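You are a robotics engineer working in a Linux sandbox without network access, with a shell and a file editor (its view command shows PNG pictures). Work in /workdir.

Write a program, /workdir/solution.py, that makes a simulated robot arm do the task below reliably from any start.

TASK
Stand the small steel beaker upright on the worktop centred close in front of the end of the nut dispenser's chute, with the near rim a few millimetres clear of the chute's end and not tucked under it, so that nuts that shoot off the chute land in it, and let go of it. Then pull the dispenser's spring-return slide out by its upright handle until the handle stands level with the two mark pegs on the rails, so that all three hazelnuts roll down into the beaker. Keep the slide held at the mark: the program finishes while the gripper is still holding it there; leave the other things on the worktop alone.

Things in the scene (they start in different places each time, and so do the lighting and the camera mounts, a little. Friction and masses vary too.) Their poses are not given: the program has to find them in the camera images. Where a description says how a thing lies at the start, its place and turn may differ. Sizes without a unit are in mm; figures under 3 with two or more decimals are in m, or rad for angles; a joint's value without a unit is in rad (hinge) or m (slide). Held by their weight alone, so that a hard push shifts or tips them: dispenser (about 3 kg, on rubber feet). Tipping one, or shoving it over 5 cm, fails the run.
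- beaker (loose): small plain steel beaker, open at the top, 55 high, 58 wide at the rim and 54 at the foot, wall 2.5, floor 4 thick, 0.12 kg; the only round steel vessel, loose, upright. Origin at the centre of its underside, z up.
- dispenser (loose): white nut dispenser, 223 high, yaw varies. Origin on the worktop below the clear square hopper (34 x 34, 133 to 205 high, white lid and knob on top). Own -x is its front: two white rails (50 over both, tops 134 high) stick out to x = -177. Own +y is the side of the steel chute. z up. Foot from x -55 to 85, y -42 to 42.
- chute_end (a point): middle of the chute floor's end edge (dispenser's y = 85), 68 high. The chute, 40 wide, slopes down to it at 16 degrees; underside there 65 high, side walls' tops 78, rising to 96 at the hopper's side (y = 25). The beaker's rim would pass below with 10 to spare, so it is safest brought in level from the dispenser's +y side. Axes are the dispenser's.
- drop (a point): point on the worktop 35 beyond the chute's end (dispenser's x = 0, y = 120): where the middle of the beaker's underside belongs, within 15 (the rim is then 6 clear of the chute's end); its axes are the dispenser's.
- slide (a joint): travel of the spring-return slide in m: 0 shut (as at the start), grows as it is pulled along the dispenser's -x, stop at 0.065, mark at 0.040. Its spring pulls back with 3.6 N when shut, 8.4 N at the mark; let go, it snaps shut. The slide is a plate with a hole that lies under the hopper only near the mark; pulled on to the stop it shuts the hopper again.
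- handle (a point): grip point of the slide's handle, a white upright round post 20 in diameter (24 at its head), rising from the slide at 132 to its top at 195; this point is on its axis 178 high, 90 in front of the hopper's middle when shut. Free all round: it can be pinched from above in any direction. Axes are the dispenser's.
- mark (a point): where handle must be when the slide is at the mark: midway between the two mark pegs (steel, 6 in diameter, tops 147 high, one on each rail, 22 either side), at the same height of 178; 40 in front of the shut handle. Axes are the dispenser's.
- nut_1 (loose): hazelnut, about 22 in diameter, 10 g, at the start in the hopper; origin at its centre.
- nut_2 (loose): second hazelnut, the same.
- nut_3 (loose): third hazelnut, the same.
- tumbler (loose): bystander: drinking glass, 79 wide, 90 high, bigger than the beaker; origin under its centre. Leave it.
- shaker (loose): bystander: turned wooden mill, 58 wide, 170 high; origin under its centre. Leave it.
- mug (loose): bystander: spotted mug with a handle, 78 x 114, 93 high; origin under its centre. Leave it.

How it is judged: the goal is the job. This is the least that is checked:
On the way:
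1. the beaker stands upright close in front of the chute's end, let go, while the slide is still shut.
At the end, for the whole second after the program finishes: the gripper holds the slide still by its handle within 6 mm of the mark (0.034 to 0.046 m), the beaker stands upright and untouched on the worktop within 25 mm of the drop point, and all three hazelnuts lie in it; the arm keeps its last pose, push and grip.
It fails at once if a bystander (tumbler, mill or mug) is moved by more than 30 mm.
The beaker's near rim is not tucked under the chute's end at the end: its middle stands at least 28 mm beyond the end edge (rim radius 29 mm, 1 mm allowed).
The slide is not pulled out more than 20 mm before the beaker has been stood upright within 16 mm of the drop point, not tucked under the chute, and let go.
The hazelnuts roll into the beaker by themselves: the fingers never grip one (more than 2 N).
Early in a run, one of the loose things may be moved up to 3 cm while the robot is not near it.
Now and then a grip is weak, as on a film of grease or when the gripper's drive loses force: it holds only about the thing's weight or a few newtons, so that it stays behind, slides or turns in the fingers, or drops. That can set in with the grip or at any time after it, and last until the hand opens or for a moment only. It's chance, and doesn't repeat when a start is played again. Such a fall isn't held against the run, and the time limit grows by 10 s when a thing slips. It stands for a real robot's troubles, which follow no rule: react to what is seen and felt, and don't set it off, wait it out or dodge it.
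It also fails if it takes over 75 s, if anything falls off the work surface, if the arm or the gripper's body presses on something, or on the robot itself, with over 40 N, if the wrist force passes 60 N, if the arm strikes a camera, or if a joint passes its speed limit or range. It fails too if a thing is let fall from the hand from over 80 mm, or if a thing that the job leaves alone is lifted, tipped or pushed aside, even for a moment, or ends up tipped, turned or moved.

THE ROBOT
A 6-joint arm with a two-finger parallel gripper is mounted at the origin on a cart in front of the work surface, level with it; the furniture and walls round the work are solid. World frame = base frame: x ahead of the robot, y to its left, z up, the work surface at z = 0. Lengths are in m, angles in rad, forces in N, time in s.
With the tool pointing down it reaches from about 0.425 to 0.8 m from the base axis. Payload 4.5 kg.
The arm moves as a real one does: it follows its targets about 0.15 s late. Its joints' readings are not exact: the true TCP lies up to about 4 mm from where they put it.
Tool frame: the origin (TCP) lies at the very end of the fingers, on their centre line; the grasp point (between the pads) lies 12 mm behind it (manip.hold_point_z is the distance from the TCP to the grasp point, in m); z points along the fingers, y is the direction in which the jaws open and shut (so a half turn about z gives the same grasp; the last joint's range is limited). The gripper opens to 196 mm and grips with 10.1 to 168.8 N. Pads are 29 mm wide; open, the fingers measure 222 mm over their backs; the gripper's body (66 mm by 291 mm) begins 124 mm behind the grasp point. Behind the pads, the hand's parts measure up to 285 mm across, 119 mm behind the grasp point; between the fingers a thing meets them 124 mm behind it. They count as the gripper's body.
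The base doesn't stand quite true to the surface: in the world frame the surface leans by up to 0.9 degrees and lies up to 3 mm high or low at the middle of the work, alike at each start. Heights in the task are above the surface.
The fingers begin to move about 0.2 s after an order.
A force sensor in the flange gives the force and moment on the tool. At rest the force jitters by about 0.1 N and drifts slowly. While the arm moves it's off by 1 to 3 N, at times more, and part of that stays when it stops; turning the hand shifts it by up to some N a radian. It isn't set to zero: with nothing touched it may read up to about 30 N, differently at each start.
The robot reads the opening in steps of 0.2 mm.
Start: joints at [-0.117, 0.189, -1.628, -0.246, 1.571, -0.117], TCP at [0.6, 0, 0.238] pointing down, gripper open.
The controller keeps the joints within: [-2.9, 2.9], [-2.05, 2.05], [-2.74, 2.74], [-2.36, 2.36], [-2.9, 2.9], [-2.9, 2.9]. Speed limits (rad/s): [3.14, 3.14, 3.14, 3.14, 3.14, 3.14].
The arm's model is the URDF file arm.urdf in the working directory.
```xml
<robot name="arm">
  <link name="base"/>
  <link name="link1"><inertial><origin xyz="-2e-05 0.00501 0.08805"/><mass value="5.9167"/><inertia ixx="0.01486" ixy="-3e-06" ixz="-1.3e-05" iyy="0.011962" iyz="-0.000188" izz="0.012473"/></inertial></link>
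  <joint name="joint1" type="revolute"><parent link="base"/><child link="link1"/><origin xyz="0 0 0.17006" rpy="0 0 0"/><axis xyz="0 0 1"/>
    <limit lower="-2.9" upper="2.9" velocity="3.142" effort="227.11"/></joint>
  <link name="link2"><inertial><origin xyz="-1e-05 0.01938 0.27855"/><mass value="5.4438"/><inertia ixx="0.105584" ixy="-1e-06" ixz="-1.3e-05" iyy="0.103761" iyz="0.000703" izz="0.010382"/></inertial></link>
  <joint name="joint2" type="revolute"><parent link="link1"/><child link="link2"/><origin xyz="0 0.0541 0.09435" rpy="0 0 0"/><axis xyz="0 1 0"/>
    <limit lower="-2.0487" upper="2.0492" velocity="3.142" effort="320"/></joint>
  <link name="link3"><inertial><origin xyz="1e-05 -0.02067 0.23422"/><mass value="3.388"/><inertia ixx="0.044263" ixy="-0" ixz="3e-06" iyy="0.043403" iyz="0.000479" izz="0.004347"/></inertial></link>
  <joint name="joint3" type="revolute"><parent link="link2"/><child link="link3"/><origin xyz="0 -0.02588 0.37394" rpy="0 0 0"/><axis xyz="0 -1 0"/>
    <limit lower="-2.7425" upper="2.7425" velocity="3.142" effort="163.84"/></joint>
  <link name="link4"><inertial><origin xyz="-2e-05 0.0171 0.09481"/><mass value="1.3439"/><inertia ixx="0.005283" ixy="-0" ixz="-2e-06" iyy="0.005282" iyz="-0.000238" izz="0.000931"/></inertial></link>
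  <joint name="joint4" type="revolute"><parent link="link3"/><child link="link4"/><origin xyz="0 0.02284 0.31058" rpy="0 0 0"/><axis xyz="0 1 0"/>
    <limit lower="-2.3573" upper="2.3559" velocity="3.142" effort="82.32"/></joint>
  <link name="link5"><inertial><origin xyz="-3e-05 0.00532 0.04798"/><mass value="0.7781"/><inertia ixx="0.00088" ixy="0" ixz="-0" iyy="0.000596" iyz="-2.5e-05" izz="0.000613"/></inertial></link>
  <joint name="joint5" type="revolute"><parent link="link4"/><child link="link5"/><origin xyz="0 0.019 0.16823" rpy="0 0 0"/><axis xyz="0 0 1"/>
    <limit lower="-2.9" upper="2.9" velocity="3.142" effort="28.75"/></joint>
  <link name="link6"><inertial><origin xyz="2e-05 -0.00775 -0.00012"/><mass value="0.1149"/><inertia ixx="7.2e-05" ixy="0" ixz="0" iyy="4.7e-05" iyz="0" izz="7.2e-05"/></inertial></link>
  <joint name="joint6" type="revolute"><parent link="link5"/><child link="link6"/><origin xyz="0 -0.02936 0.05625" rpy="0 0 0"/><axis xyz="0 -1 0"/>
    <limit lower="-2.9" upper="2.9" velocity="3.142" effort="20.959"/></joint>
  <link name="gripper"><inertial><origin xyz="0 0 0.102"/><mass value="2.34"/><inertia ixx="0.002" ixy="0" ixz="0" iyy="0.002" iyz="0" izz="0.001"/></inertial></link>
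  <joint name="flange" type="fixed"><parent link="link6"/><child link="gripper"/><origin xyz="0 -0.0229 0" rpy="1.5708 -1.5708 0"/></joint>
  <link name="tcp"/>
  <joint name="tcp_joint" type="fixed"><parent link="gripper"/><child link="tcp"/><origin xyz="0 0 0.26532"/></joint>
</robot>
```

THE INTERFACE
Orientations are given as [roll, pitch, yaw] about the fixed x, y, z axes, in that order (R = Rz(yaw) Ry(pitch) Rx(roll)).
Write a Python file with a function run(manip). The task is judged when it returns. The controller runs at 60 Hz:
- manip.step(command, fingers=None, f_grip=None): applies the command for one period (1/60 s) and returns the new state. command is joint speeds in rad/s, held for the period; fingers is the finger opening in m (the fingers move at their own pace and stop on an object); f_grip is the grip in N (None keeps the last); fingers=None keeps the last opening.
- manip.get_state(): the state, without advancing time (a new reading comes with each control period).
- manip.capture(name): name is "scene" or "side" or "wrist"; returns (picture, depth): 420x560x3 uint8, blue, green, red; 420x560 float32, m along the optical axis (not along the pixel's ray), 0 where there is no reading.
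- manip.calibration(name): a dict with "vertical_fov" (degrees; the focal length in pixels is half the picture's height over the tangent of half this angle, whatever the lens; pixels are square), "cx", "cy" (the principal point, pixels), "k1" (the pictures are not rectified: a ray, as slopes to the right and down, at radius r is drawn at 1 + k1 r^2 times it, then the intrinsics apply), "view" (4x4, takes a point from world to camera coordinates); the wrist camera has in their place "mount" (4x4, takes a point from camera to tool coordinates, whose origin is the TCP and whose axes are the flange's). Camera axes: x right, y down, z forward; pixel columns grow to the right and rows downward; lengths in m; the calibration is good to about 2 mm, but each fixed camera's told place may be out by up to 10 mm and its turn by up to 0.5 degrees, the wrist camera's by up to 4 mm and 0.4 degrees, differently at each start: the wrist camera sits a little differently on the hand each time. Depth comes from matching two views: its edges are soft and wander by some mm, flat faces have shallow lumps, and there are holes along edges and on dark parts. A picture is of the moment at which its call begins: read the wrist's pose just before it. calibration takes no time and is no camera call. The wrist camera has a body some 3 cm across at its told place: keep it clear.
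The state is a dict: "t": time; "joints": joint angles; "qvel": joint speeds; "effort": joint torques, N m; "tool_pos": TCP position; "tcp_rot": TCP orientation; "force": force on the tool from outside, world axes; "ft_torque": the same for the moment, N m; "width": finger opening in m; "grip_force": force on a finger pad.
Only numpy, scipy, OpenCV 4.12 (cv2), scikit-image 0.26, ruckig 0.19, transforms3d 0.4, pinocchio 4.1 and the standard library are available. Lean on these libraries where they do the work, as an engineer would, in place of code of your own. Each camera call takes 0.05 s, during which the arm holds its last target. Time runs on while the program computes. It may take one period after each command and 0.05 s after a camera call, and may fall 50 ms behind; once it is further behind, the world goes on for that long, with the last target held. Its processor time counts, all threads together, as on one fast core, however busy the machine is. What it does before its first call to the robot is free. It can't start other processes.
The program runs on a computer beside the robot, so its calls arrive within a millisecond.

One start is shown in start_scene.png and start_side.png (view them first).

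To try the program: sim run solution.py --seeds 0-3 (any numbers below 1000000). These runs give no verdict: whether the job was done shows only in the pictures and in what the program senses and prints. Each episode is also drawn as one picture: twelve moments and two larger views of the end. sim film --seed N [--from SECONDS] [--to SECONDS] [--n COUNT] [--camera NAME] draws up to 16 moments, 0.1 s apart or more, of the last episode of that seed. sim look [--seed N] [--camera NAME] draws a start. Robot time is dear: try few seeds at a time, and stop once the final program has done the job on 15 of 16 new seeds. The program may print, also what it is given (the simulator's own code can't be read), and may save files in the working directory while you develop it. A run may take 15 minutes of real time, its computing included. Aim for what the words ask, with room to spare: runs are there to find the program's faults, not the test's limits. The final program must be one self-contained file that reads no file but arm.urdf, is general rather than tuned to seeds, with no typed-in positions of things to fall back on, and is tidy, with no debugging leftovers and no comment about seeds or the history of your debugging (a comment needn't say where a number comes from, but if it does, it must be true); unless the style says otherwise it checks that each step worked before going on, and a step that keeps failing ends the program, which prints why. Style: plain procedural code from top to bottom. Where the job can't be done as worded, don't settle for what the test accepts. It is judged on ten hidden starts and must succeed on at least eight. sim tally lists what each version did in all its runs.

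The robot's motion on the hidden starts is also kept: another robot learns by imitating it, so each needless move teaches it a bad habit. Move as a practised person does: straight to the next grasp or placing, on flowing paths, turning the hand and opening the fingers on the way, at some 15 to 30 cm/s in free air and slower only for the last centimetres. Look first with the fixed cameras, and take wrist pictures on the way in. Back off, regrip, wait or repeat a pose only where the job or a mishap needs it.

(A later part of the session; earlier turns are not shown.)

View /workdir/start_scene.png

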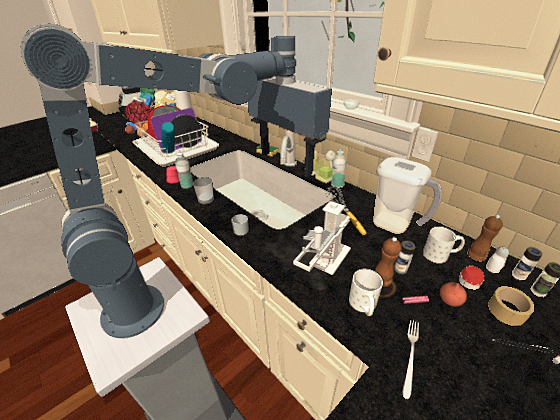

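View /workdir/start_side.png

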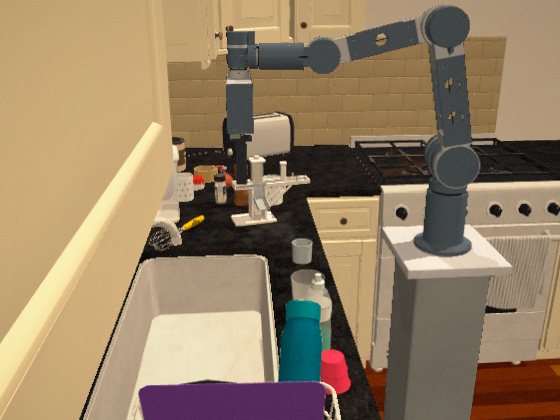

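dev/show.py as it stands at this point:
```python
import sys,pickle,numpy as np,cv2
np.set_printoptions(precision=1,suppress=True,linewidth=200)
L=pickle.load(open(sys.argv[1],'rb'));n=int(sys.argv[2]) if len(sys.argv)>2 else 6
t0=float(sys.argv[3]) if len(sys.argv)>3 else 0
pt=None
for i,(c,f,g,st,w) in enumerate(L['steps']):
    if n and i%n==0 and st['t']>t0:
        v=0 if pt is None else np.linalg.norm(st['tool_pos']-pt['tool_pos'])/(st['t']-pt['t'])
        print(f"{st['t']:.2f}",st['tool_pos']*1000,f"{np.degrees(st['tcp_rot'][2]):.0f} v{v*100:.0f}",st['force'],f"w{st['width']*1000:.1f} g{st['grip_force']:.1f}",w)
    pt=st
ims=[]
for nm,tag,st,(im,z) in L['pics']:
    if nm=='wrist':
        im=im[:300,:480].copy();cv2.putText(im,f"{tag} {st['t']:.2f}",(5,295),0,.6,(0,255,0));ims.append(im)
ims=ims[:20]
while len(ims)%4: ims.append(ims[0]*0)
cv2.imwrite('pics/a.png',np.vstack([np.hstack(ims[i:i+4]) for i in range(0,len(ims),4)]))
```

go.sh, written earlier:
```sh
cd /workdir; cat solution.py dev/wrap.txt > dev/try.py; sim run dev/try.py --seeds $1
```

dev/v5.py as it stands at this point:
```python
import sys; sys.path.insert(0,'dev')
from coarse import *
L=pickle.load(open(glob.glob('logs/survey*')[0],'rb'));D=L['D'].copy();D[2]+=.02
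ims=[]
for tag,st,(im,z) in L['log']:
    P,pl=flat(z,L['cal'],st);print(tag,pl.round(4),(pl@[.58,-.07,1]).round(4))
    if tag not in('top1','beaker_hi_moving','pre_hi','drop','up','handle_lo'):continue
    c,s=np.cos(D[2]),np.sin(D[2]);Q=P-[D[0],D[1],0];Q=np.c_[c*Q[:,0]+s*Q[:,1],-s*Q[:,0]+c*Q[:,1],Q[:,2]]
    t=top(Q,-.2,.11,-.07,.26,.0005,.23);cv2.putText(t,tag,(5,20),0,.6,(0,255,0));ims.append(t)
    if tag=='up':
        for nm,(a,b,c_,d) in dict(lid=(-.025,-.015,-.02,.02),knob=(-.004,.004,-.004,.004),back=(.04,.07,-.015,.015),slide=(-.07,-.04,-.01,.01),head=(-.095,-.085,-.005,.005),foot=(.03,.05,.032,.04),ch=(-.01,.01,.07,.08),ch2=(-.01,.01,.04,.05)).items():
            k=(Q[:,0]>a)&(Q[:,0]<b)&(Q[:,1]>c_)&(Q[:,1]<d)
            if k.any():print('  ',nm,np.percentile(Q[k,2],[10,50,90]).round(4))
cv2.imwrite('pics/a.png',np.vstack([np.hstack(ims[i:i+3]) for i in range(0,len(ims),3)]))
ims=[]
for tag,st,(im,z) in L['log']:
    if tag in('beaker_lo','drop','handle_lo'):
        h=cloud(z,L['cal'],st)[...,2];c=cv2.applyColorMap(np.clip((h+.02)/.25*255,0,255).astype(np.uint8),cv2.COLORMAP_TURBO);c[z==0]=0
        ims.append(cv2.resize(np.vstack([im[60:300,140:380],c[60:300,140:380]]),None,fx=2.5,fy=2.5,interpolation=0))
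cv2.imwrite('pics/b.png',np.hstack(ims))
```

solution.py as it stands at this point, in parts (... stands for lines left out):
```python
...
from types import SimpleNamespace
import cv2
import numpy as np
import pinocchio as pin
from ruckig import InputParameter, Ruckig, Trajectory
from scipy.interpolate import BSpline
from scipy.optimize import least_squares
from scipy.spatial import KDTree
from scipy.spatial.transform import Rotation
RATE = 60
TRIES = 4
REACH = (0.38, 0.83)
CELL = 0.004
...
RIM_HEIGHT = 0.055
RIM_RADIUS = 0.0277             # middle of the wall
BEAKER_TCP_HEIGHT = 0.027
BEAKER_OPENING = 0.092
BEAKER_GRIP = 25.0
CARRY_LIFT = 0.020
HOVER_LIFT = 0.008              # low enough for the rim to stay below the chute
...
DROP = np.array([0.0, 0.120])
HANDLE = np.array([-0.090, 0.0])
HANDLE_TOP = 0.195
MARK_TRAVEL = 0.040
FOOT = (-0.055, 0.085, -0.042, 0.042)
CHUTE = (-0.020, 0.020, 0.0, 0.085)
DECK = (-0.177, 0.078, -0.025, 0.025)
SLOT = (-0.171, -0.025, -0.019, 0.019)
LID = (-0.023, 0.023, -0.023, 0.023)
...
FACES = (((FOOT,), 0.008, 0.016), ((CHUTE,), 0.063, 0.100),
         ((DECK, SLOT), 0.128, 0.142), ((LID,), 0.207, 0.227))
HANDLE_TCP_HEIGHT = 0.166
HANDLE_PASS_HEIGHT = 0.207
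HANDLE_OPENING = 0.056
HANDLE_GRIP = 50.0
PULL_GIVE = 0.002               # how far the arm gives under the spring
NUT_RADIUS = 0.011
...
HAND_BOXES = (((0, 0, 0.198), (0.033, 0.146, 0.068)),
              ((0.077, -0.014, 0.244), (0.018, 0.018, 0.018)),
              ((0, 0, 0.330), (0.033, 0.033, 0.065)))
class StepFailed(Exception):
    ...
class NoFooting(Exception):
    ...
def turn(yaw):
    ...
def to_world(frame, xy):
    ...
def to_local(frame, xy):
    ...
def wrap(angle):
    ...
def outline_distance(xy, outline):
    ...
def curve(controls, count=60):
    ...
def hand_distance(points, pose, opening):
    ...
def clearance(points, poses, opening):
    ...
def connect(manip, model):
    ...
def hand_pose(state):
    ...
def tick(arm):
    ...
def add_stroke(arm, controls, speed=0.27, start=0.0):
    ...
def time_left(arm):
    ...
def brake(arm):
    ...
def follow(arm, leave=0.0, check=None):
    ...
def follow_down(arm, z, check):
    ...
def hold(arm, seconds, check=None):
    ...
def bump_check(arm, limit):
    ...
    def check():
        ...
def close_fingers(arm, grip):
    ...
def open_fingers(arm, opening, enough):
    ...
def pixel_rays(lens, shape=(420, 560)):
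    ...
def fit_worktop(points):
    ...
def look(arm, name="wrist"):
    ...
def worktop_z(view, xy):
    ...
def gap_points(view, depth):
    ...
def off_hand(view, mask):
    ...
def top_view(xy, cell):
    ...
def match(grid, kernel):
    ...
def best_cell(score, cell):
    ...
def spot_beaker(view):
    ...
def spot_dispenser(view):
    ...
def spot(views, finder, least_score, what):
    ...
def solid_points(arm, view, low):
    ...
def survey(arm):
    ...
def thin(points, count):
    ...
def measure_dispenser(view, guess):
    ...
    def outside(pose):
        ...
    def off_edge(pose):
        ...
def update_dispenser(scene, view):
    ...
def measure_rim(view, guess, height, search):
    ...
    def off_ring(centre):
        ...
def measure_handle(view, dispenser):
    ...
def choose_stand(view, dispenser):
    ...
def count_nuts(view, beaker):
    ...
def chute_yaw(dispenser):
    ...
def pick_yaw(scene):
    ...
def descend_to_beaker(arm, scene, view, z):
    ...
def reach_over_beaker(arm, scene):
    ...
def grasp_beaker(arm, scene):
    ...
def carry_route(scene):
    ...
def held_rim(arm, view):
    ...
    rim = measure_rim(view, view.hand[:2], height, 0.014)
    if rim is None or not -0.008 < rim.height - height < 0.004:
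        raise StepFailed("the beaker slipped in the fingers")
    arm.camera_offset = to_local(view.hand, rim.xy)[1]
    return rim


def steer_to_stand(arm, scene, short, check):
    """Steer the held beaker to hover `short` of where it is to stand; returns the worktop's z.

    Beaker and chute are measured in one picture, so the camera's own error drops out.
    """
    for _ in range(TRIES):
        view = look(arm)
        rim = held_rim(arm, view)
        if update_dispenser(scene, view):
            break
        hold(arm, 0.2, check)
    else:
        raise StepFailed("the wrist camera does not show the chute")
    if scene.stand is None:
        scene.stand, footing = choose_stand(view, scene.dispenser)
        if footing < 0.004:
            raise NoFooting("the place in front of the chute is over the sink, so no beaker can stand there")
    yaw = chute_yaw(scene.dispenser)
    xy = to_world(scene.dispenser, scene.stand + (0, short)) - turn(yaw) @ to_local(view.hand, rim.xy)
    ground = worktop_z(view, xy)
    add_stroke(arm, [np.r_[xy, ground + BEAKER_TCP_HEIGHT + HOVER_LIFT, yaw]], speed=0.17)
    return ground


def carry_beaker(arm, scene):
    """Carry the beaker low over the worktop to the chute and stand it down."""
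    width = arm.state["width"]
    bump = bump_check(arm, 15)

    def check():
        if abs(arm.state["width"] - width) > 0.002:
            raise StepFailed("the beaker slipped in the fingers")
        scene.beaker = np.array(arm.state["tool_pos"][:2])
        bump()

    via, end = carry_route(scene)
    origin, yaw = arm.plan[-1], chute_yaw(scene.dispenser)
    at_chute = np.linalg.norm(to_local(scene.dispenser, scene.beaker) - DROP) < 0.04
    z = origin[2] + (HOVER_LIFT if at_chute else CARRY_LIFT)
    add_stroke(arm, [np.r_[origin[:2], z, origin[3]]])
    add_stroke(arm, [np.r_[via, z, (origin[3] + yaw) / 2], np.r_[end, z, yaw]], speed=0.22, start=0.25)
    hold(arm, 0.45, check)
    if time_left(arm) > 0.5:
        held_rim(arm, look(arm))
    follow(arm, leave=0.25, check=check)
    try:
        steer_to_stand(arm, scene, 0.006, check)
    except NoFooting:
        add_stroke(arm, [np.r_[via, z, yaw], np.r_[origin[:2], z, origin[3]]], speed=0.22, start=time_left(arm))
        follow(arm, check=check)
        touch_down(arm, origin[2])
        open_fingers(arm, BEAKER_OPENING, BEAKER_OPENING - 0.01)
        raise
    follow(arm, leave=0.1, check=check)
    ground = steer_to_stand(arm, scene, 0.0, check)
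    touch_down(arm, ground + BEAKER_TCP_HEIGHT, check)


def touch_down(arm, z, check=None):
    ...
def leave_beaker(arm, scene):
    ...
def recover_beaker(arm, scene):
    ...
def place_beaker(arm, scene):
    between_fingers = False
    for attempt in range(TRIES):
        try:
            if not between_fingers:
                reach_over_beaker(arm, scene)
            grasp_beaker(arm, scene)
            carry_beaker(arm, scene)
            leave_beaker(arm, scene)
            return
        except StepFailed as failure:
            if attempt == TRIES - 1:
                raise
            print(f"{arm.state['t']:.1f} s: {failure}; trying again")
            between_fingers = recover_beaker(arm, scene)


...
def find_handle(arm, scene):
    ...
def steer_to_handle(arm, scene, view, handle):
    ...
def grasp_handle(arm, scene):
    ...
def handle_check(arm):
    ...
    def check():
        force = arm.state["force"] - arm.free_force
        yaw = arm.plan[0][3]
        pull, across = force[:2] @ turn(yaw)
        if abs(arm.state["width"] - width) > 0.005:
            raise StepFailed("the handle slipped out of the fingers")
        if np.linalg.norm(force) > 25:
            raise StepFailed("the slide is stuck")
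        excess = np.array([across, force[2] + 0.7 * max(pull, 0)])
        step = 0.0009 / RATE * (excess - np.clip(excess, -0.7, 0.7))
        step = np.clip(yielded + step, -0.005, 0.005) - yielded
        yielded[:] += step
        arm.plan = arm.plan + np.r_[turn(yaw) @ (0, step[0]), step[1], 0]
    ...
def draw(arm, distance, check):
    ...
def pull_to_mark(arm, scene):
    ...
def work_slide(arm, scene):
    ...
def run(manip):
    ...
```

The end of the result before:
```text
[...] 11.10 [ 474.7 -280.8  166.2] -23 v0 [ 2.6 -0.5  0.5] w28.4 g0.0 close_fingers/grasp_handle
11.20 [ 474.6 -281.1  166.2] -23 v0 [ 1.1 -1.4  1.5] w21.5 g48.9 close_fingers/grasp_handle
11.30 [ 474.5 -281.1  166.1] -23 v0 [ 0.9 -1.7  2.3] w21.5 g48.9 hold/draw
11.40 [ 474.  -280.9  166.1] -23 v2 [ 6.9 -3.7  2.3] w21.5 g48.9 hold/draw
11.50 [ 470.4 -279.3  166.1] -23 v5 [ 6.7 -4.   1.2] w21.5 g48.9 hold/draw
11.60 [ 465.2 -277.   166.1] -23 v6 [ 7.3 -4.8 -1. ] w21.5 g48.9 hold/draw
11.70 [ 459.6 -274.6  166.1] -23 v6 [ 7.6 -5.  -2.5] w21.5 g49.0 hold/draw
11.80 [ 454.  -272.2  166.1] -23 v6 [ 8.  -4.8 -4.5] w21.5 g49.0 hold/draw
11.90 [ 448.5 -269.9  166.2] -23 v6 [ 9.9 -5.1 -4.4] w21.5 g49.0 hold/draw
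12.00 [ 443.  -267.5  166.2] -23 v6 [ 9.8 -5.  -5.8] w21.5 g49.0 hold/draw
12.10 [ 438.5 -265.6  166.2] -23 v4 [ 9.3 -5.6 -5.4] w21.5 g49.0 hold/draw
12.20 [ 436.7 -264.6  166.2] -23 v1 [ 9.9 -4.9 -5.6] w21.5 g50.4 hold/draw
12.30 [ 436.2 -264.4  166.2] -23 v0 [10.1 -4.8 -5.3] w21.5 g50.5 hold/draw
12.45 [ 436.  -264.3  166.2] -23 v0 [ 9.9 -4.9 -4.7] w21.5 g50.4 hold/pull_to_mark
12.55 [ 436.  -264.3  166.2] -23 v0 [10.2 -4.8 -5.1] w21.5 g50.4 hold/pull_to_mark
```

```bash
cd /workdir; sh dev/go.sh 0,5,10,19,23,26 | tee /tmp/o.txt; python dev/clear.py $(grep -o "/workdir/logs/r.*pkl" /tmp/o.txt)
cat > dev/ends.py <<'E'
import sys,pickle,cv2,numpy as np
t=[]
for f in sys.argv[1:]:
    L=pickle.load(open(f,'rb'));im=[p for p in L['pics'] if p[0]=='wrist'][-1][3][0][:300,90:330]
    im=cv2.resize(im,None,fx=1.9,fy=1.9,interpolation=cv2.INTER_CUBIC);cv2.putText(im,f[-9:],(5,560),0,.6,(0,255,0));t.append(im)
while len(t)%4:t.append(t[0]*0)
cv2.imwrite('pics/b.png',np.vstack([np.hstack(t[i:i+4]) for i in range(0,len(t),4)]))
E
python dev/ends.py $(grep -o "/workdir/logs/r.*pkl" /tmp/o.txt)
```

View /workdir/pics/b.png

```text
seed 0: ran (8.2 s, 0.58 s of it while the program computed)
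  peaks (forces smoothed over 0.04 s; joint_speed as a share of its limit): {'wrist_N': 13.11, 'joint_speed': 0.58}
  printed:
    stopped at 6.7 s: the place in front of the chute is over the sink, so no beaker can stand there
    /workdir/logs/r1985.pkl
seed 5: ran (12.32 s, 0.81 s of it while the program computed)
  peaks (forces smoothed over 0.04 s; joint_speed as a share of its limit): {'wrist_N': 10.82, 'joint_speed': 0.64}
  printed:
    beaker stands +2.2 mm across and -1.8 mm out from the drop point
    slide held at 40.8 mm, three nuts in the beaker
    /workdir/logs/r1983.pkl
seed 10: ran (13.62 s, 0.57 s of it while the program computed)
  peaks (forces smoothed over 0.04 s; joint_speed as a share of its limit): {'wrist_N': 10.74, 'joint_speed': 0.6}
  printed:
    beaker stands +1.4 mm across and +0.3 mm out from the drop point
    slide held at 41.6 mm, three nuts in the beaker
    /workdir/logs/r1982.pkl
seed 19: ran (12.65 s, 0.45 s of it while the program computed)
  peaks (forces smoothed over 0.04 s; joint_speed as a share of its limit): {'wrist_N': 10.14, 'joint_speed': 0.63}
  printed:
    beaker stands +1.0 mm across and +0.1 mm out from the drop point
    slide held at 41.0 mm, three nuts in the beaker
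    /workdir/logs/r1981.pkl
seed 23: ran (10.92 s, 0.24 s of it while the program computed)
  peaks (forces smoothed over 0.04 s; joint_speed as a share of its limit): {'wrist_N': 10.59, 'joint_speed': 0.62}
  printed:
    beaker stands +1.7 mm across and -1.1 mm out from the drop point
    slide held at 39.2 mm, three nuts in the beaker
    /workdir/logs/r2013.pkl
seed 26: ran (10.86 s, 0.46 s of it while the program computed)
  peaks (forces smoothed over 0.04 s; joint_speed as a share of its limit): {'wrist_N': 10.43, 'joint_speed': 0.64}
  printed:
    beaker stands -3.4 mm across and -2.9 mm out from the drop point
    slide held at 38.7 mm, three nuts in the beaker
    /workdir/logs/r2021.pkl
seed 0 drawn, picture: /workdir/pics/film_43_0.png
seed 5 drawn, picture: /workdir/pics/film_43_5.png
seed 10 drawn, picture: /workdir/pics/film_43_10.png
seed 19 drawn, picture: /workdir/pics/film_43_19.png
seed 23 drawn, picture: /workdir/pics/film_43_23.png
seed 26 drawn, picture: /workdir/pics/film_43_26.png
6 run
/workdir/logs/r1983.pkl {'lid': '33@6.1', 'deck': '34@8.5', 'peg': '37@8.5', 'chute': '18@5.9', 'handle': '13@7.7', 'over': '54@7.3', 'rest': '129@8.5'}
/workdir/logs/r1982.pkl {'lid': '33@8.0', 'deck': '35@10.3', 'peg': '31@10.3', 'chute': '23@7.7', 'handle': '13@9.8', 'over': '34@8.9', 'rest': '52@7.0'}
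/workdir/logs/r1981.pkl {'lid': '33@7.1', 'deck': '37@9.4', 'peg': '35@9.4', 'chute': '23@6.8', 'handle': '12@8.8', 'over': '82@8.5', 'rest': '33@6.5'}
/workdir/logs/r2013.pkl {'lid': '33@0.5', 'deck': '38@7.7', 'peg': '37@7.7', 'chute': '20@5.2', 'handle': '14@7.2', 'over': '45@1.3', 'rest': '139@5.6'}
/workdir/logs/r2021.pkl {'lid': '27@0.7', 'deck': '37@7.6', 'peg': '34@7.6', 'chute': '17@5.1', 'handle': '12@7.5', 'over': '29@1.5', 'rest': '138@7.6'}
```

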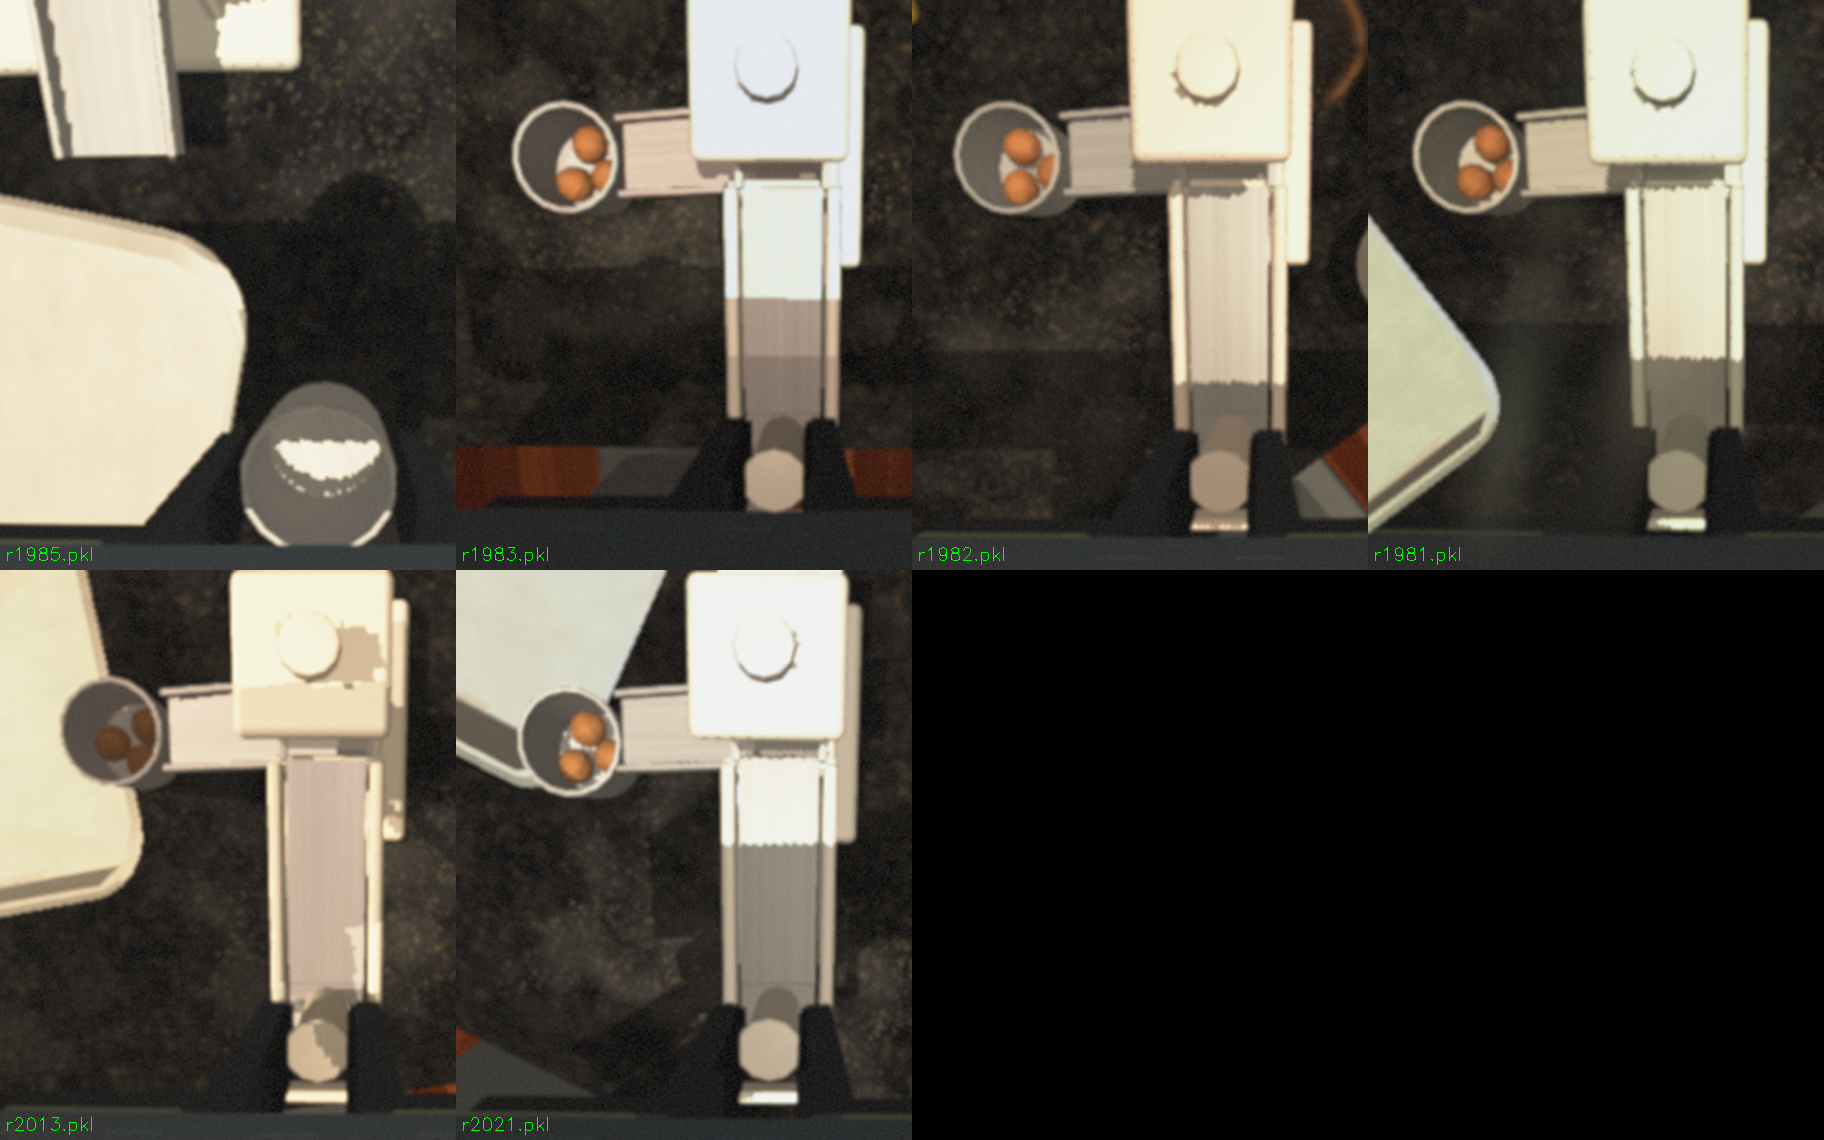

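```bash
cd /workdir; python - <<'E'
s=open('solution.py').read()
def rep(a,b):
    global s
    assert s.count(a)==1,a
    s=s.replace(a,b)
rep('''        if abs(arm.state["width"] - width) > 0.002:
''','''        # The beaker tapers, so the fingers part a little as it slides down between them.
        if not -0.003 < arm.state["width"] - width < 0.001 or arm.state["grip_force"] < 0.3 * BEAKER_GRIP:
''')
rep('''        if abs(arm.state["width"] - width) > 0.005:
            raise StepFailed("the handle slipped out of the fingers")''','''        if abs(arm.state["width"] - width) > 0.005 or arm.state["grip_force"] < 0.2 * HANDLE_GRIP:
            raise StepFailed("the handle slipped in the fingers")''')
open('solution.py','w').write(s)
w=open('dev/wrap.txt').read()
w=w.replace("        st=manip.step(c,f,g);","""        who=[sys._getframe(k).f_code.co_name for k in (2,3,4)];now=manip.get_state();lie=False
        for F in FAULTS:
            if F['where'] in who and 't0' not in F: F['t0']=now['t']+F['after']
            if 't0' in F and now['t']>=F['t0'] and not F.get('done'):
                F.setdefault('w',now['width']);F.setdefault('g',now['grip_force'])
                if now['t']>F['t0']+F['dur'] or f>0: F['done']=True
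                else: f=F['w']+F['open'];lie=F if F['lie'] else False
        st=manip.step(c,f,g)
        if lie: st=dict(st,width=lie['w'],grip_force=lie['g'])
        """)
s=open('solution.py').read()
for n,F in dict(a=[dict(where='carry_beaker',after=0,dur=9,open=.004,lie=True),dict(where='draw',after=.2,dur=.3,open=.01,lie=False)],
                b=[dict(where='carry_beaker',after=.8,dur=.4,open=.02,lie=True),dict(where='draw',after=.7,dur=9,open=.006,lie=True)],
                c=[dict(where='steer_to_stand',after=0,dur=9,open=0,lie=True),dict(where='carry_beaker',after=1.2,dur=9,open=.004,lie=True)][1:]).items():
    open(f'dev/fault_{n}.py','w').write(s+f"\nFAULTS={F}\n"+w)
E
(sim run dev/fault_a.py --seeds 4 & sim run dev/fault_b.py --seeds 9 & sim run dev/fault_c.py --seeds 6; wait) | tee /tmp/o.txt;  python dev/ends.py $(grep -o "/workdir/logs/r.*pkl" /tmp/o.txt)
```

View /workdir/pics/b.png

```text
seed 6: ran (17.12 s, 0.78 s of it while the program computed)
  peaks (forces smoothed over 0.04 s; joint_speed as a share of its limit): {'wrist_N': 10.93, 'joint_speed': 0.64}
  printed:
    5.2 s: the beaker slipped in the fingers; trying again
    beaker stands +1.1 mm across and -1.5 mm out from the drop point
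    slide held at 38.2 mm, three nuts in the beaker
    /workdir/logs/r2120.pkl
seed 4: ran (18.34 s, 1.23 s of it while the program computed)
  peaks (forces smoothed over 0.04 s; joint_speed as a share of its limit): {'wrist_N': 10.87, 'joint_speed': 0.65}
  printed:
    5.0 s: the beaker slipped in the fingers; trying again
    beaker stands +0.8 mm across and -1.2 mm out from the drop point
    13.7 s: the handle slipped in the fingers; trying again
    slide held at 39.8 mm, three nuts in the beaker
    /workdir/logs/r2118.pkl
seed 6 drawn, picture: /workdir/pics/film_45_6.png
1 run
seed 4 drawn, picture: /workdir/pics/film_46_4.png
1 run
seed 9: ran (20.64 s, 0.42 s of it while the program computed)
  peaks (forces smoothed over 0.04 s; joint_speed as a share of its limit): {'wrist_N': 10.92, 'joint_speed': 0.64}
  printed:
    4.6 s: the beaker slipped in the fingers; trying again
    beaker stands +1.6 mm across and -2.1 mm out from the drop point
    16.1 s: the handle slid in the fingers; trying again
    slide held at 40.5 mm, three nuts in the beaker
    /workdir/logs/r2114.pkl
seed 9 drawn, picture: /workdir/pics/film_44_9.png
1 run
```

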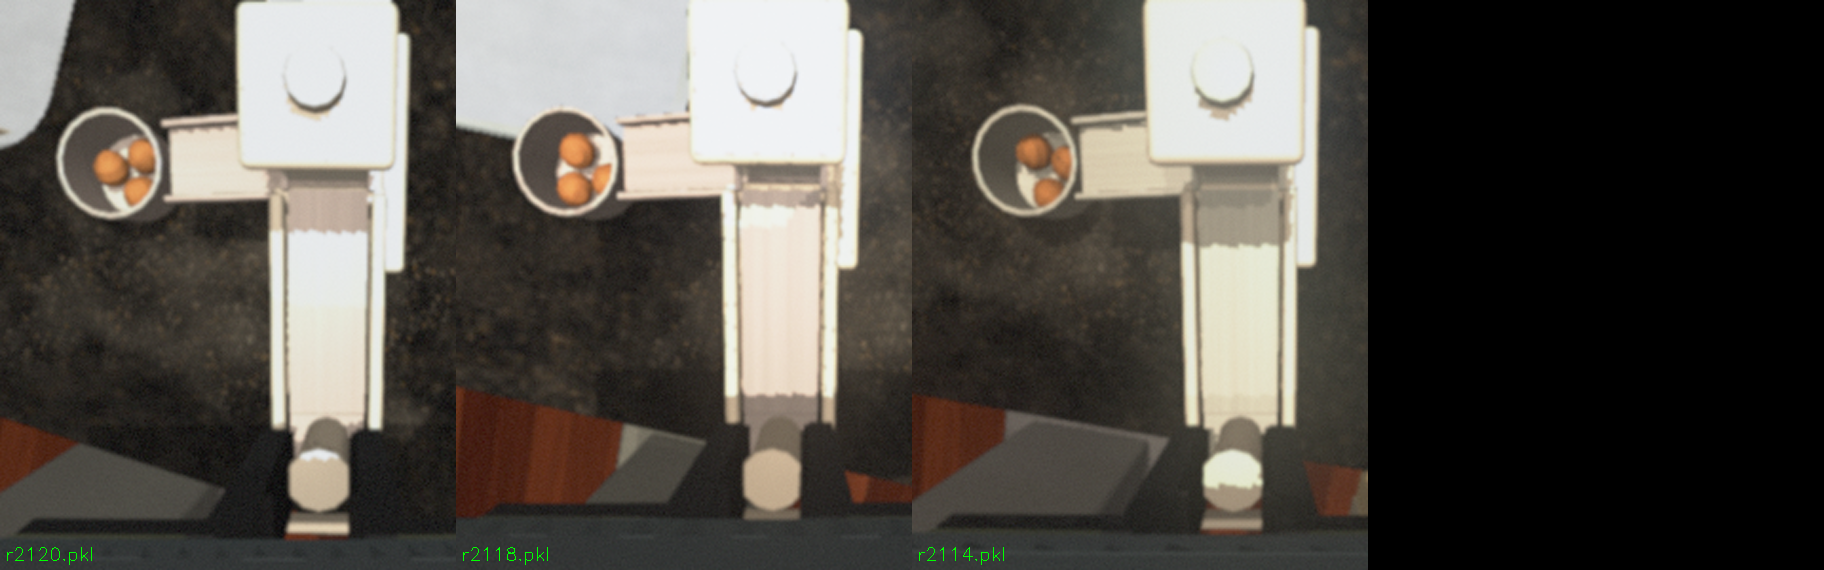

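```bash
cd /workdir; python dev/show.py logs/r2120.pkl 12 4 | head -40; echo; python dev/show.py logs/r2118.pkl 12 4.5 | head -70 | awk 'NR<20||NR>40'; echo; python dev/show.py logs/r2114.pkl 12 4 | head -32
```

View /workdir/pics/a.png

```text
4.12 [466.4  89.3  46.1] -70 v21 [-0.8  2.5 -1. ] w57.2 g25.0 follow/carry_beaker
4.32 [482.9  48.8  46.2] -70 v22 [-0.3  2.9  0.2] w57.2 g25.0 follow/carry_beaker
4.52 [499.5   8.1  46.2] -70 v22 [-1.2  1.3  0. ] w57.2 g25.0 follow/carry_beaker
4.77 [514.8 -29.8  46.1] -70 v11 [0.3 1.  1.3] w57.2 g25.0 follow/carry_beaker
4.97 [523.4 -51.4  43.7] -70 v14 [-0.   2.8  1.3] w57.2 g25.0 follow/carry_beaker
5.17 [534.8 -79.8  38.7] -71 v15 [0.6 1.3 0.1] w57.2 g25.0 follow/carry_beaker
5.42 [541.7 -97.7  35.4] -72 v2 [0.3 1.6 0.5] w57.2 g25.0 hold/recover_beaker
5.67 [542.4 -99.3  35.2] -72 v0 [0.1 1.8 1. ] w57.2 g25.0 touch_down/recover_beaker
5.87 [542.9 -99.5  33.3] -72 v2 [0.6 2.1 1. ] w57.2 g25.0 touch_down/recover_beaker
6.07 [542.6 -99.5  27.4] -72 v3 [-0.1  1.9  1. ] w57.2 g25.0 touch_down/recover_beaker
6.27 [542.5 -99.5  25.4] -72 v0 [0.1 2.  1.5] w61.3 g0.0 open_fingers/recover_beaker
6.47 [542.5 -99.5  25.4] -72 v0 [0.4 1.9 1.1] w78.2 g0.0 open_fingers/recover_beaker
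6.72 [542.4 -99.4  25.4] -72 v1 [0.5 2.1 0.5] w91.9 g0.0 follow/recover_beaker
6.92 [541.4 -99.1  38.8] -72 v14 [-0.2  1.1 -1. ] w91.9 g0.0 follow/recover_beaker
7.12 [542.3 -99.4  78.2] -72 v22 [-0.3  3.   1.2] w91.9 g0.0 follow/recover_beaker
7.32 [542.8 -99.6 111.7] -72 v10 [-0.3  2.9  3.2] w91.9 g0.0 follow/recover_beaker
7.62 [541.9 -99.3 120.1] -72 v1 [ 0.4  0.3 -0.1] w91.9 g0.0 follow/follow_down
7.82 [536.3 -86.1 120.5] -72 v14 [ 1.2 -0.3  0.6] w91.9 g0.0 follow/follow_down
8.02 [523.7 -54.4 120.7] -72 v16 [ 0.5  2.6 -0.2] w91.9 g0.0 follow/follow_down
8.22 [516.8 -37.2 120.4] -72 v4 [-0.2  2.2  1.6] w91.9 g0.0 follow/follow_down
8.47 [516.3 -35.4 103.8] -72 v10 [-0.5  2.1  2.5] w91.9 g0.0 follow/grasp_beaker
8.67 [517.2 -35.6  66.4] -72 v24 [0.5 1.2 1.5] w91.9 g0.0 follow/grasp_beaker
8.87 [515.7 -35.3  32.4] -72 v8 [ 0.1  1.2 -0.5] w91.9 g0.0 close_fingers/grasp_beaker
9.07 [516.3 -35.4  27.9] -72 v0 [0.4 2.4 0.8] w71.4 g0.0 close_fingers/grasp_beaker
9.27 [516.6 -35.5  27.7] -72 v0 [-1.2  1.6  5.9] w57.5 g24.9 hold/carry_beaker
9.47 [514.6 -35.1  29.5] -72 v5 [-0.5  1.7 -2.2] w57.5 g24.9 hold/carry_beaker
9.67 [516.8 -37.   43.7] -72 v6 [0.1 3.  0.5] w57.5 g24.9 follow/carry_beaker
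9.92 [524.9 -53.1  47.4] -72 v9 [-1.1  3.8  0.4] w57.5 g24.9 follow/carry_beaker
10.12 [533.  -73.7  42.8] -73 v13 [-0.   2.3  0.5] w57.5 g24.9 follow/carry_beaker
10.37 [541.  -95.7  35.9] -73 v4 [-0.8  1.5 -0.9] w57.5 g24.9 touch_down/carry_beaker
10.57 [ 543.5 -101.5   32.2] -73 v4 [0.2 1.1 0.4] w57.5 g24.9 touch_down/carry_beaker
10.77 [ 545.7 -104.    28.1] -73 v2 [-2.6  2.5 12.5] w57.5 g24.8 open_fingers/leave_beaker
10.97 [ 544.7 -103.8   28.1] -73 v1 [-0.3  1.5  0.5] w62.3 g0.0 open_fingers/leave_beaker
11.17 [ 544.1 -103.7   28.7] -73 v1 [0.9 1.7 0.2] w90.8 g0.0 hold/leave_beaker
11.37 [ 543.4 -103.8   43. ] -73 v14 [ 0.2  1.7 -3.2] w91.9 g0.0 hold/leave_beaker
11.62 [ 539.1 -106.7   93.5] -69 v18 [1.3 2.3 3. ] w91.9 g0.0 follow/grasp_handle
11.82 [ 528.9 -110.5  133.7] -62 v24 [1.6 2.6 1.1] w84.4 g0.0 follow/grasp_handle
12.02 [ 514.4 -120.2  177. ] -49 v22 [-0.7  3.2  2.2] w57.1 g0.0 follow/grasp_handle
12.22 [ 498.3 -141.7  203.8] -32 v17 [-0.5  5.8  2.9] w56.1 g0.0 follow/grasp_handle
12.42 [ 485.9 -173.3  209.2] -13 v18 [-3.3  6.4  1.2] w56.1 g0.0 follow/grasp_handle

4.54 [421.8 289.3  20. ] -108 v0 [-4.3  4.1  2.1] w56.7 g24.9 hold/carry_beaker
4.74 [420.8 288.8  20.2] -108 v3 [-2.8  4.7 -3.3] w56.7 g24.9 hold/carry_beaker
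4.94 [421.2 288.5  33.4] -108 v7 [-4.2  5.5 -1.2] w56.7 g24.9 hold/carry_beaker
5.19 [425.2 277.3  39.4] -106 v6 [-3.5  4.4 -1.4] w56.7 g24.9 hold/recover_beaker
5.44 [425.9 272.5  39.1] -106 v0 [-3.9  5.6 -1.4] w56.7 g24.9 touch_down/recover_beaker
5.64 [426.5 272.7  37.4] -106 v3 [-3.5  5.7 -0.6] w56.7 g24.9 touch_down/recover_beaker
5.84 [426.2 272.6  31.1] -106 v3 [-3.4  4.6 -0.9] w56.7 g24.9 touch_down/recover_beaker
6.04 [426.2 272.5  24.9] -106 v3 [-2.8  4.9 -1.6] w56.7 g24.9 touch_down/recover_beaker
6.24 [426.1 272.5  19. ] -106 v2 [-3.4  4.7 -1. ] w56.7 g24.9 touch_down/recover_beaker
6.44 [426.1 272.5  17.3] -106 v0 [-3.6  4.  -0.6] w60.8 g0.0 open_fingers/recover_beaker
6.64 [426.2 272.5  17.2] -106 v0 [-3.5  4.1 -0.7] w81.2 g0.0 open_fingers/recover_beaker
6.94 [426.  272.8  16.9] -106 v1 [-3.5  3.5 -0.7] w91.9 g0.0 follow/grasp_beaker
7.14 [426.7 279.3  17.4] -106 v3 [-2.9  4.5 -1.7] w91.9 g0.0 close_fingers/grasp_beaker
7.34 [426.4 280.9  17.9] -106 v1 [-2.8  4.9 -1.2] w84.4 g0.0 close_fingers/grasp_beaker
7.54 [426.5 281.1  18.5] -106 v0 [-3.3  4.2 -3.3] w56.2 g25.0 close_fingers/grasp_beaker
7.74 [426.4 281.1  19.3] -106 v2 [-3.   4.3 -4.3] w56.2 g25.0 hold/carry_beaker
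7.94 [426.8 281.3  31.4] -106 v8 [-3.4  5.9 -2.8] w56.2 g25.0 hold/carry_beaker
8.19 [430.3 270.9  39.3] -104 v10 [-3.9  5.9 -2.6] w56.2 g25.0 follow/carry_beaker
8.39 [438.5 238.9  39. ] -100 v20 [-5.6  6.4 -3.3] w56.2 g25.0 follow/carry_beaker
13.04 [ 454.5 -121.2  163.1] 12 v1 [-4.4 -1.1 -1.1] w48.4 g0.0 close_fingers/grasp_handle
13.24 [ 454.7 -121.   162.8] 12 v0 [-6.6 -1.7  1.2] w21.2 g49.6 close_fingers/grasp_handle
13.44 [ 454.1 -120.9  162.7] 12 v2 [ 1.6 -1.9 -0.2] w21.2 g49.6 hold/draw
13.64 [ 445.1 -122.7  162.8] 12 v6 [ 1.6 -1.4 -4.8] w21.2 g49.7 hold/draw
13.84 [ 434.1 -125.1  162.7] 12 v4 [-4.2 -1.1 -1.3] w31.0 g0.0 open_fingers/work_slide
14.09 [ 431.6 -126.   163.1] 12 v0 [-3.7 -0.9 -1.3] w55.3 g0.0 follow/grasp_handle
14.29 [ 434.8 -125.2  163. ] 12 v6 [-6.5 -1.7 -2.8] w55.9 g0.0 follow/grasp_handle
14.54 [ 450.9 -122.   163. ] 12 v4 [-5.1 -1.5 -0.9] w56.1 g0.0 close_fingers/grasp_handle
14.74 [ 454.  -119.9  162.3] 12 v1 [-5.1 -1.4 -1.8] w55.1 g0.0 close_fingers/grasp_handle
14.94 [ 454.4 -120.2  162.5] 12 v1 [-0.1 -7.8 -6.4] w21.4 g50.0 close_fingers/grasp_handle
15.14 [ 454.3 -120.4  162.4] 12 v0 [-0.4 -5.1 -5.9] w21.2 g49.8 hold/draw
15.34 [ 448.3 -122.2  162.4] 12 v5 [ 2.4 -2.3 -5.2] w21.2 g49.8 hold/draw
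15.54 [ 437.3 -124.6  162.5] 12 v6 [ 2.7 -1.7 -5.9] w21.2 g49.8 hold/draw
15.74 [ 425.7 -127.   162.5] 12 v6 [ 3.6 -0.6 -7.3] w21.2 g49.8 hold/draw
15.94 [ 416.9 -128.9  162.6] 12 v2 [ 4.1 -0.1 -7.2] w21.2 g49.9 hold/draw
16.29 [ 415.5 -129.2  162.7] 12 v0 [ 2.5 -0.  -5.5] w21.2 g50.0 hold/draw
16.49 [ 414.6 -129.4  162.7] 12 v1 [ 4.4  0.1 -6. ] w21.2 g50.1 hold/draw
16.69 [ 413.3 -129.6  162.8] 12 v0 [ 4.8  0.5 -6.9] w21.2 g50.1 hold/draw
16.94 [ 413.1 -129.6  162.8] 12 v0 [ 4.9  0.2 -7.5] w21.2 g50.1 hold/pull_to_mark

4.03 [467.6 206.5  43.2] -78 v10 [-5.3  0.4 -4.2] w57.5 g25.0 follow/carry_beaker
4.22 [470.2 172.4  42.9] -78 v21 [-4.  -2.5 -4.5] w57.5 g25.0 follow/carry_beaker
4.42 [474.4 129.3  42.9] -78 v22 [-4.6 -2.  -4.2] w57.5 g25.0 follow/carry_beaker
4.62 [478.8  85.5  43.1] -78 v22 [-5.1 -2.5 -3.3] w77.1 g0.0 follow/carry_beaker
4.83 [482.3  47.8  43.2] -78 v11 [-4.  -6.6 -3.2] w76.6 g0.0 hold/recover_beaker
5.08 [482.8  40.3  43.1] -78 v0 [-5.6 -3.2 -3.2] w28.0 g0.0 touch_down/recover_beaker
5.28 [483.2  40.1  40.3] -78 v3 [-5.4 -3.9 -2.7] w0.8 g0.0 touch_down/recover_beaker
5.47 [482.9  40.   33.9] -78 v3 [-5.2 -3.8 -3.2] w0.5 g0.0 touch_down/recover_beaker
5.67 [482.9  40.   27.7] -78 v3 [-4.6 -4.1 -3.1] w0.5 g0.0 touch_down/recover_beaker
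5.88 [482.7  40.   23.1] -78 v1 [-5.5 -3.6 -3.9] w0.5 g0.0 open_fingers/recover_beaker
6.08 [482.9  40.   22.7] -78 v0 [-5.7 -3.2 -3.1] w1.3 g0.0 open_fingers/recover_beaker
6.28 [482.9  40.   22.6] -78 v0 [-5.4 -3.4 -3.3] w39.0 g0.0 open_fingers/recover_beaker
6.47 [482.9  40.   22.6] -78 v0 [-5.3 -3.5 -2.9] w83.1 g0.0 open_fingers/recover_beaker
6.72 [482.2  40.   22.9] -78 v2 [-5.6 -3.9 -4.7] w91.9 g0.0 follow/recover_beaker
6.92 [481.8  40.1  41.2] -78 v16 [-5.2 -3.8 -4.5] w91.9 g0.0 follow/recover_beaker
7.12 [482.9  40.   83. ] -78 v22 [-4.9 -4.4 -3.9] w91.9 g0.0 follow/recover_beaker
7.33 [483.1  40.  113.6] -78 v9 [-5.3 -4.2 -1.2] w91.9 g0.0 follow/recover_beaker
7.62 [482.2  40.6 119.9] -78 v2 [-5.4 -4.2 -3.8] w91.9 g0.0 follow/follow_down
7.83 [480.7  57.4 121. ] -78 v15 [-3.5 -5.6 -3.8] w91.9 g0.0 follow/follow_down
8.03 [475.   93.5 121.1] -78 v18 [-5.5 -2.7 -3.4] w91.9 g0.0 follow/follow_down
8.22 [471.7 114.9 120.9] -78 v5 [-4.1 -2.7 -2.8] w91.9 g0.0 follow/follow_down
8.47 [471.8 117.9 106.5] -78 v9 [-6.1 -3.5 -1.8] w91.9 g0.0 follow/grasp_beaker
8.68 [472.5 118.   73.6] -78 v23 [-4.5 -2.6 -2.7] w91.9 g0.0 follow/grasp_beaker
8.88 [471.  117.8  33.4] -78 v13 [-4.  -3.1 -6.2] w91.9 g0.0 close_fingers/grasp_beaker
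9.07 [471.2 117.8  24.9] -78 v1 [-5.7 -3.4 -3.1] w81.5 g0.0 close_fingers/grasp_beaker
9.28 [471.6 117.6  24.7] -78 v0 [-6.2 -3.   0.4] w57.5 g24.9 hold/carry_beaker
9.47 [470.4 117.2  24.9] -78 v3 [-5.2 -4.2 -5.9] w57.5 g25.0 hold/carry_beaker
9.68 [470.5 116.6  37.8] -78 v7 [-5.6 -2.2 -4. ] w57.5 g25.0 hold/carry_beaker
9.93 [473.5 101.5  44.1] -78 v13 [-5.5 -0.7 -3.9] w57.5 g25.0 follow/carry_beaker
10.12 [477.6  64.6  44. ] -78 v21 [-6.  -2.6 -4.2] w57.5 g25.0 follow/carry_beaker
10.32 [482.5  21.3  44.5] -78 v22 [-3.4 -3.5 -5.4] w57.5 g25.0 follow/carry_beaker
10.53 [487.6 -22.4  44.7] -78 v22 [-5.2 -3.9 -5.1] w57.5 g25.0 follow/carry_beaker
```

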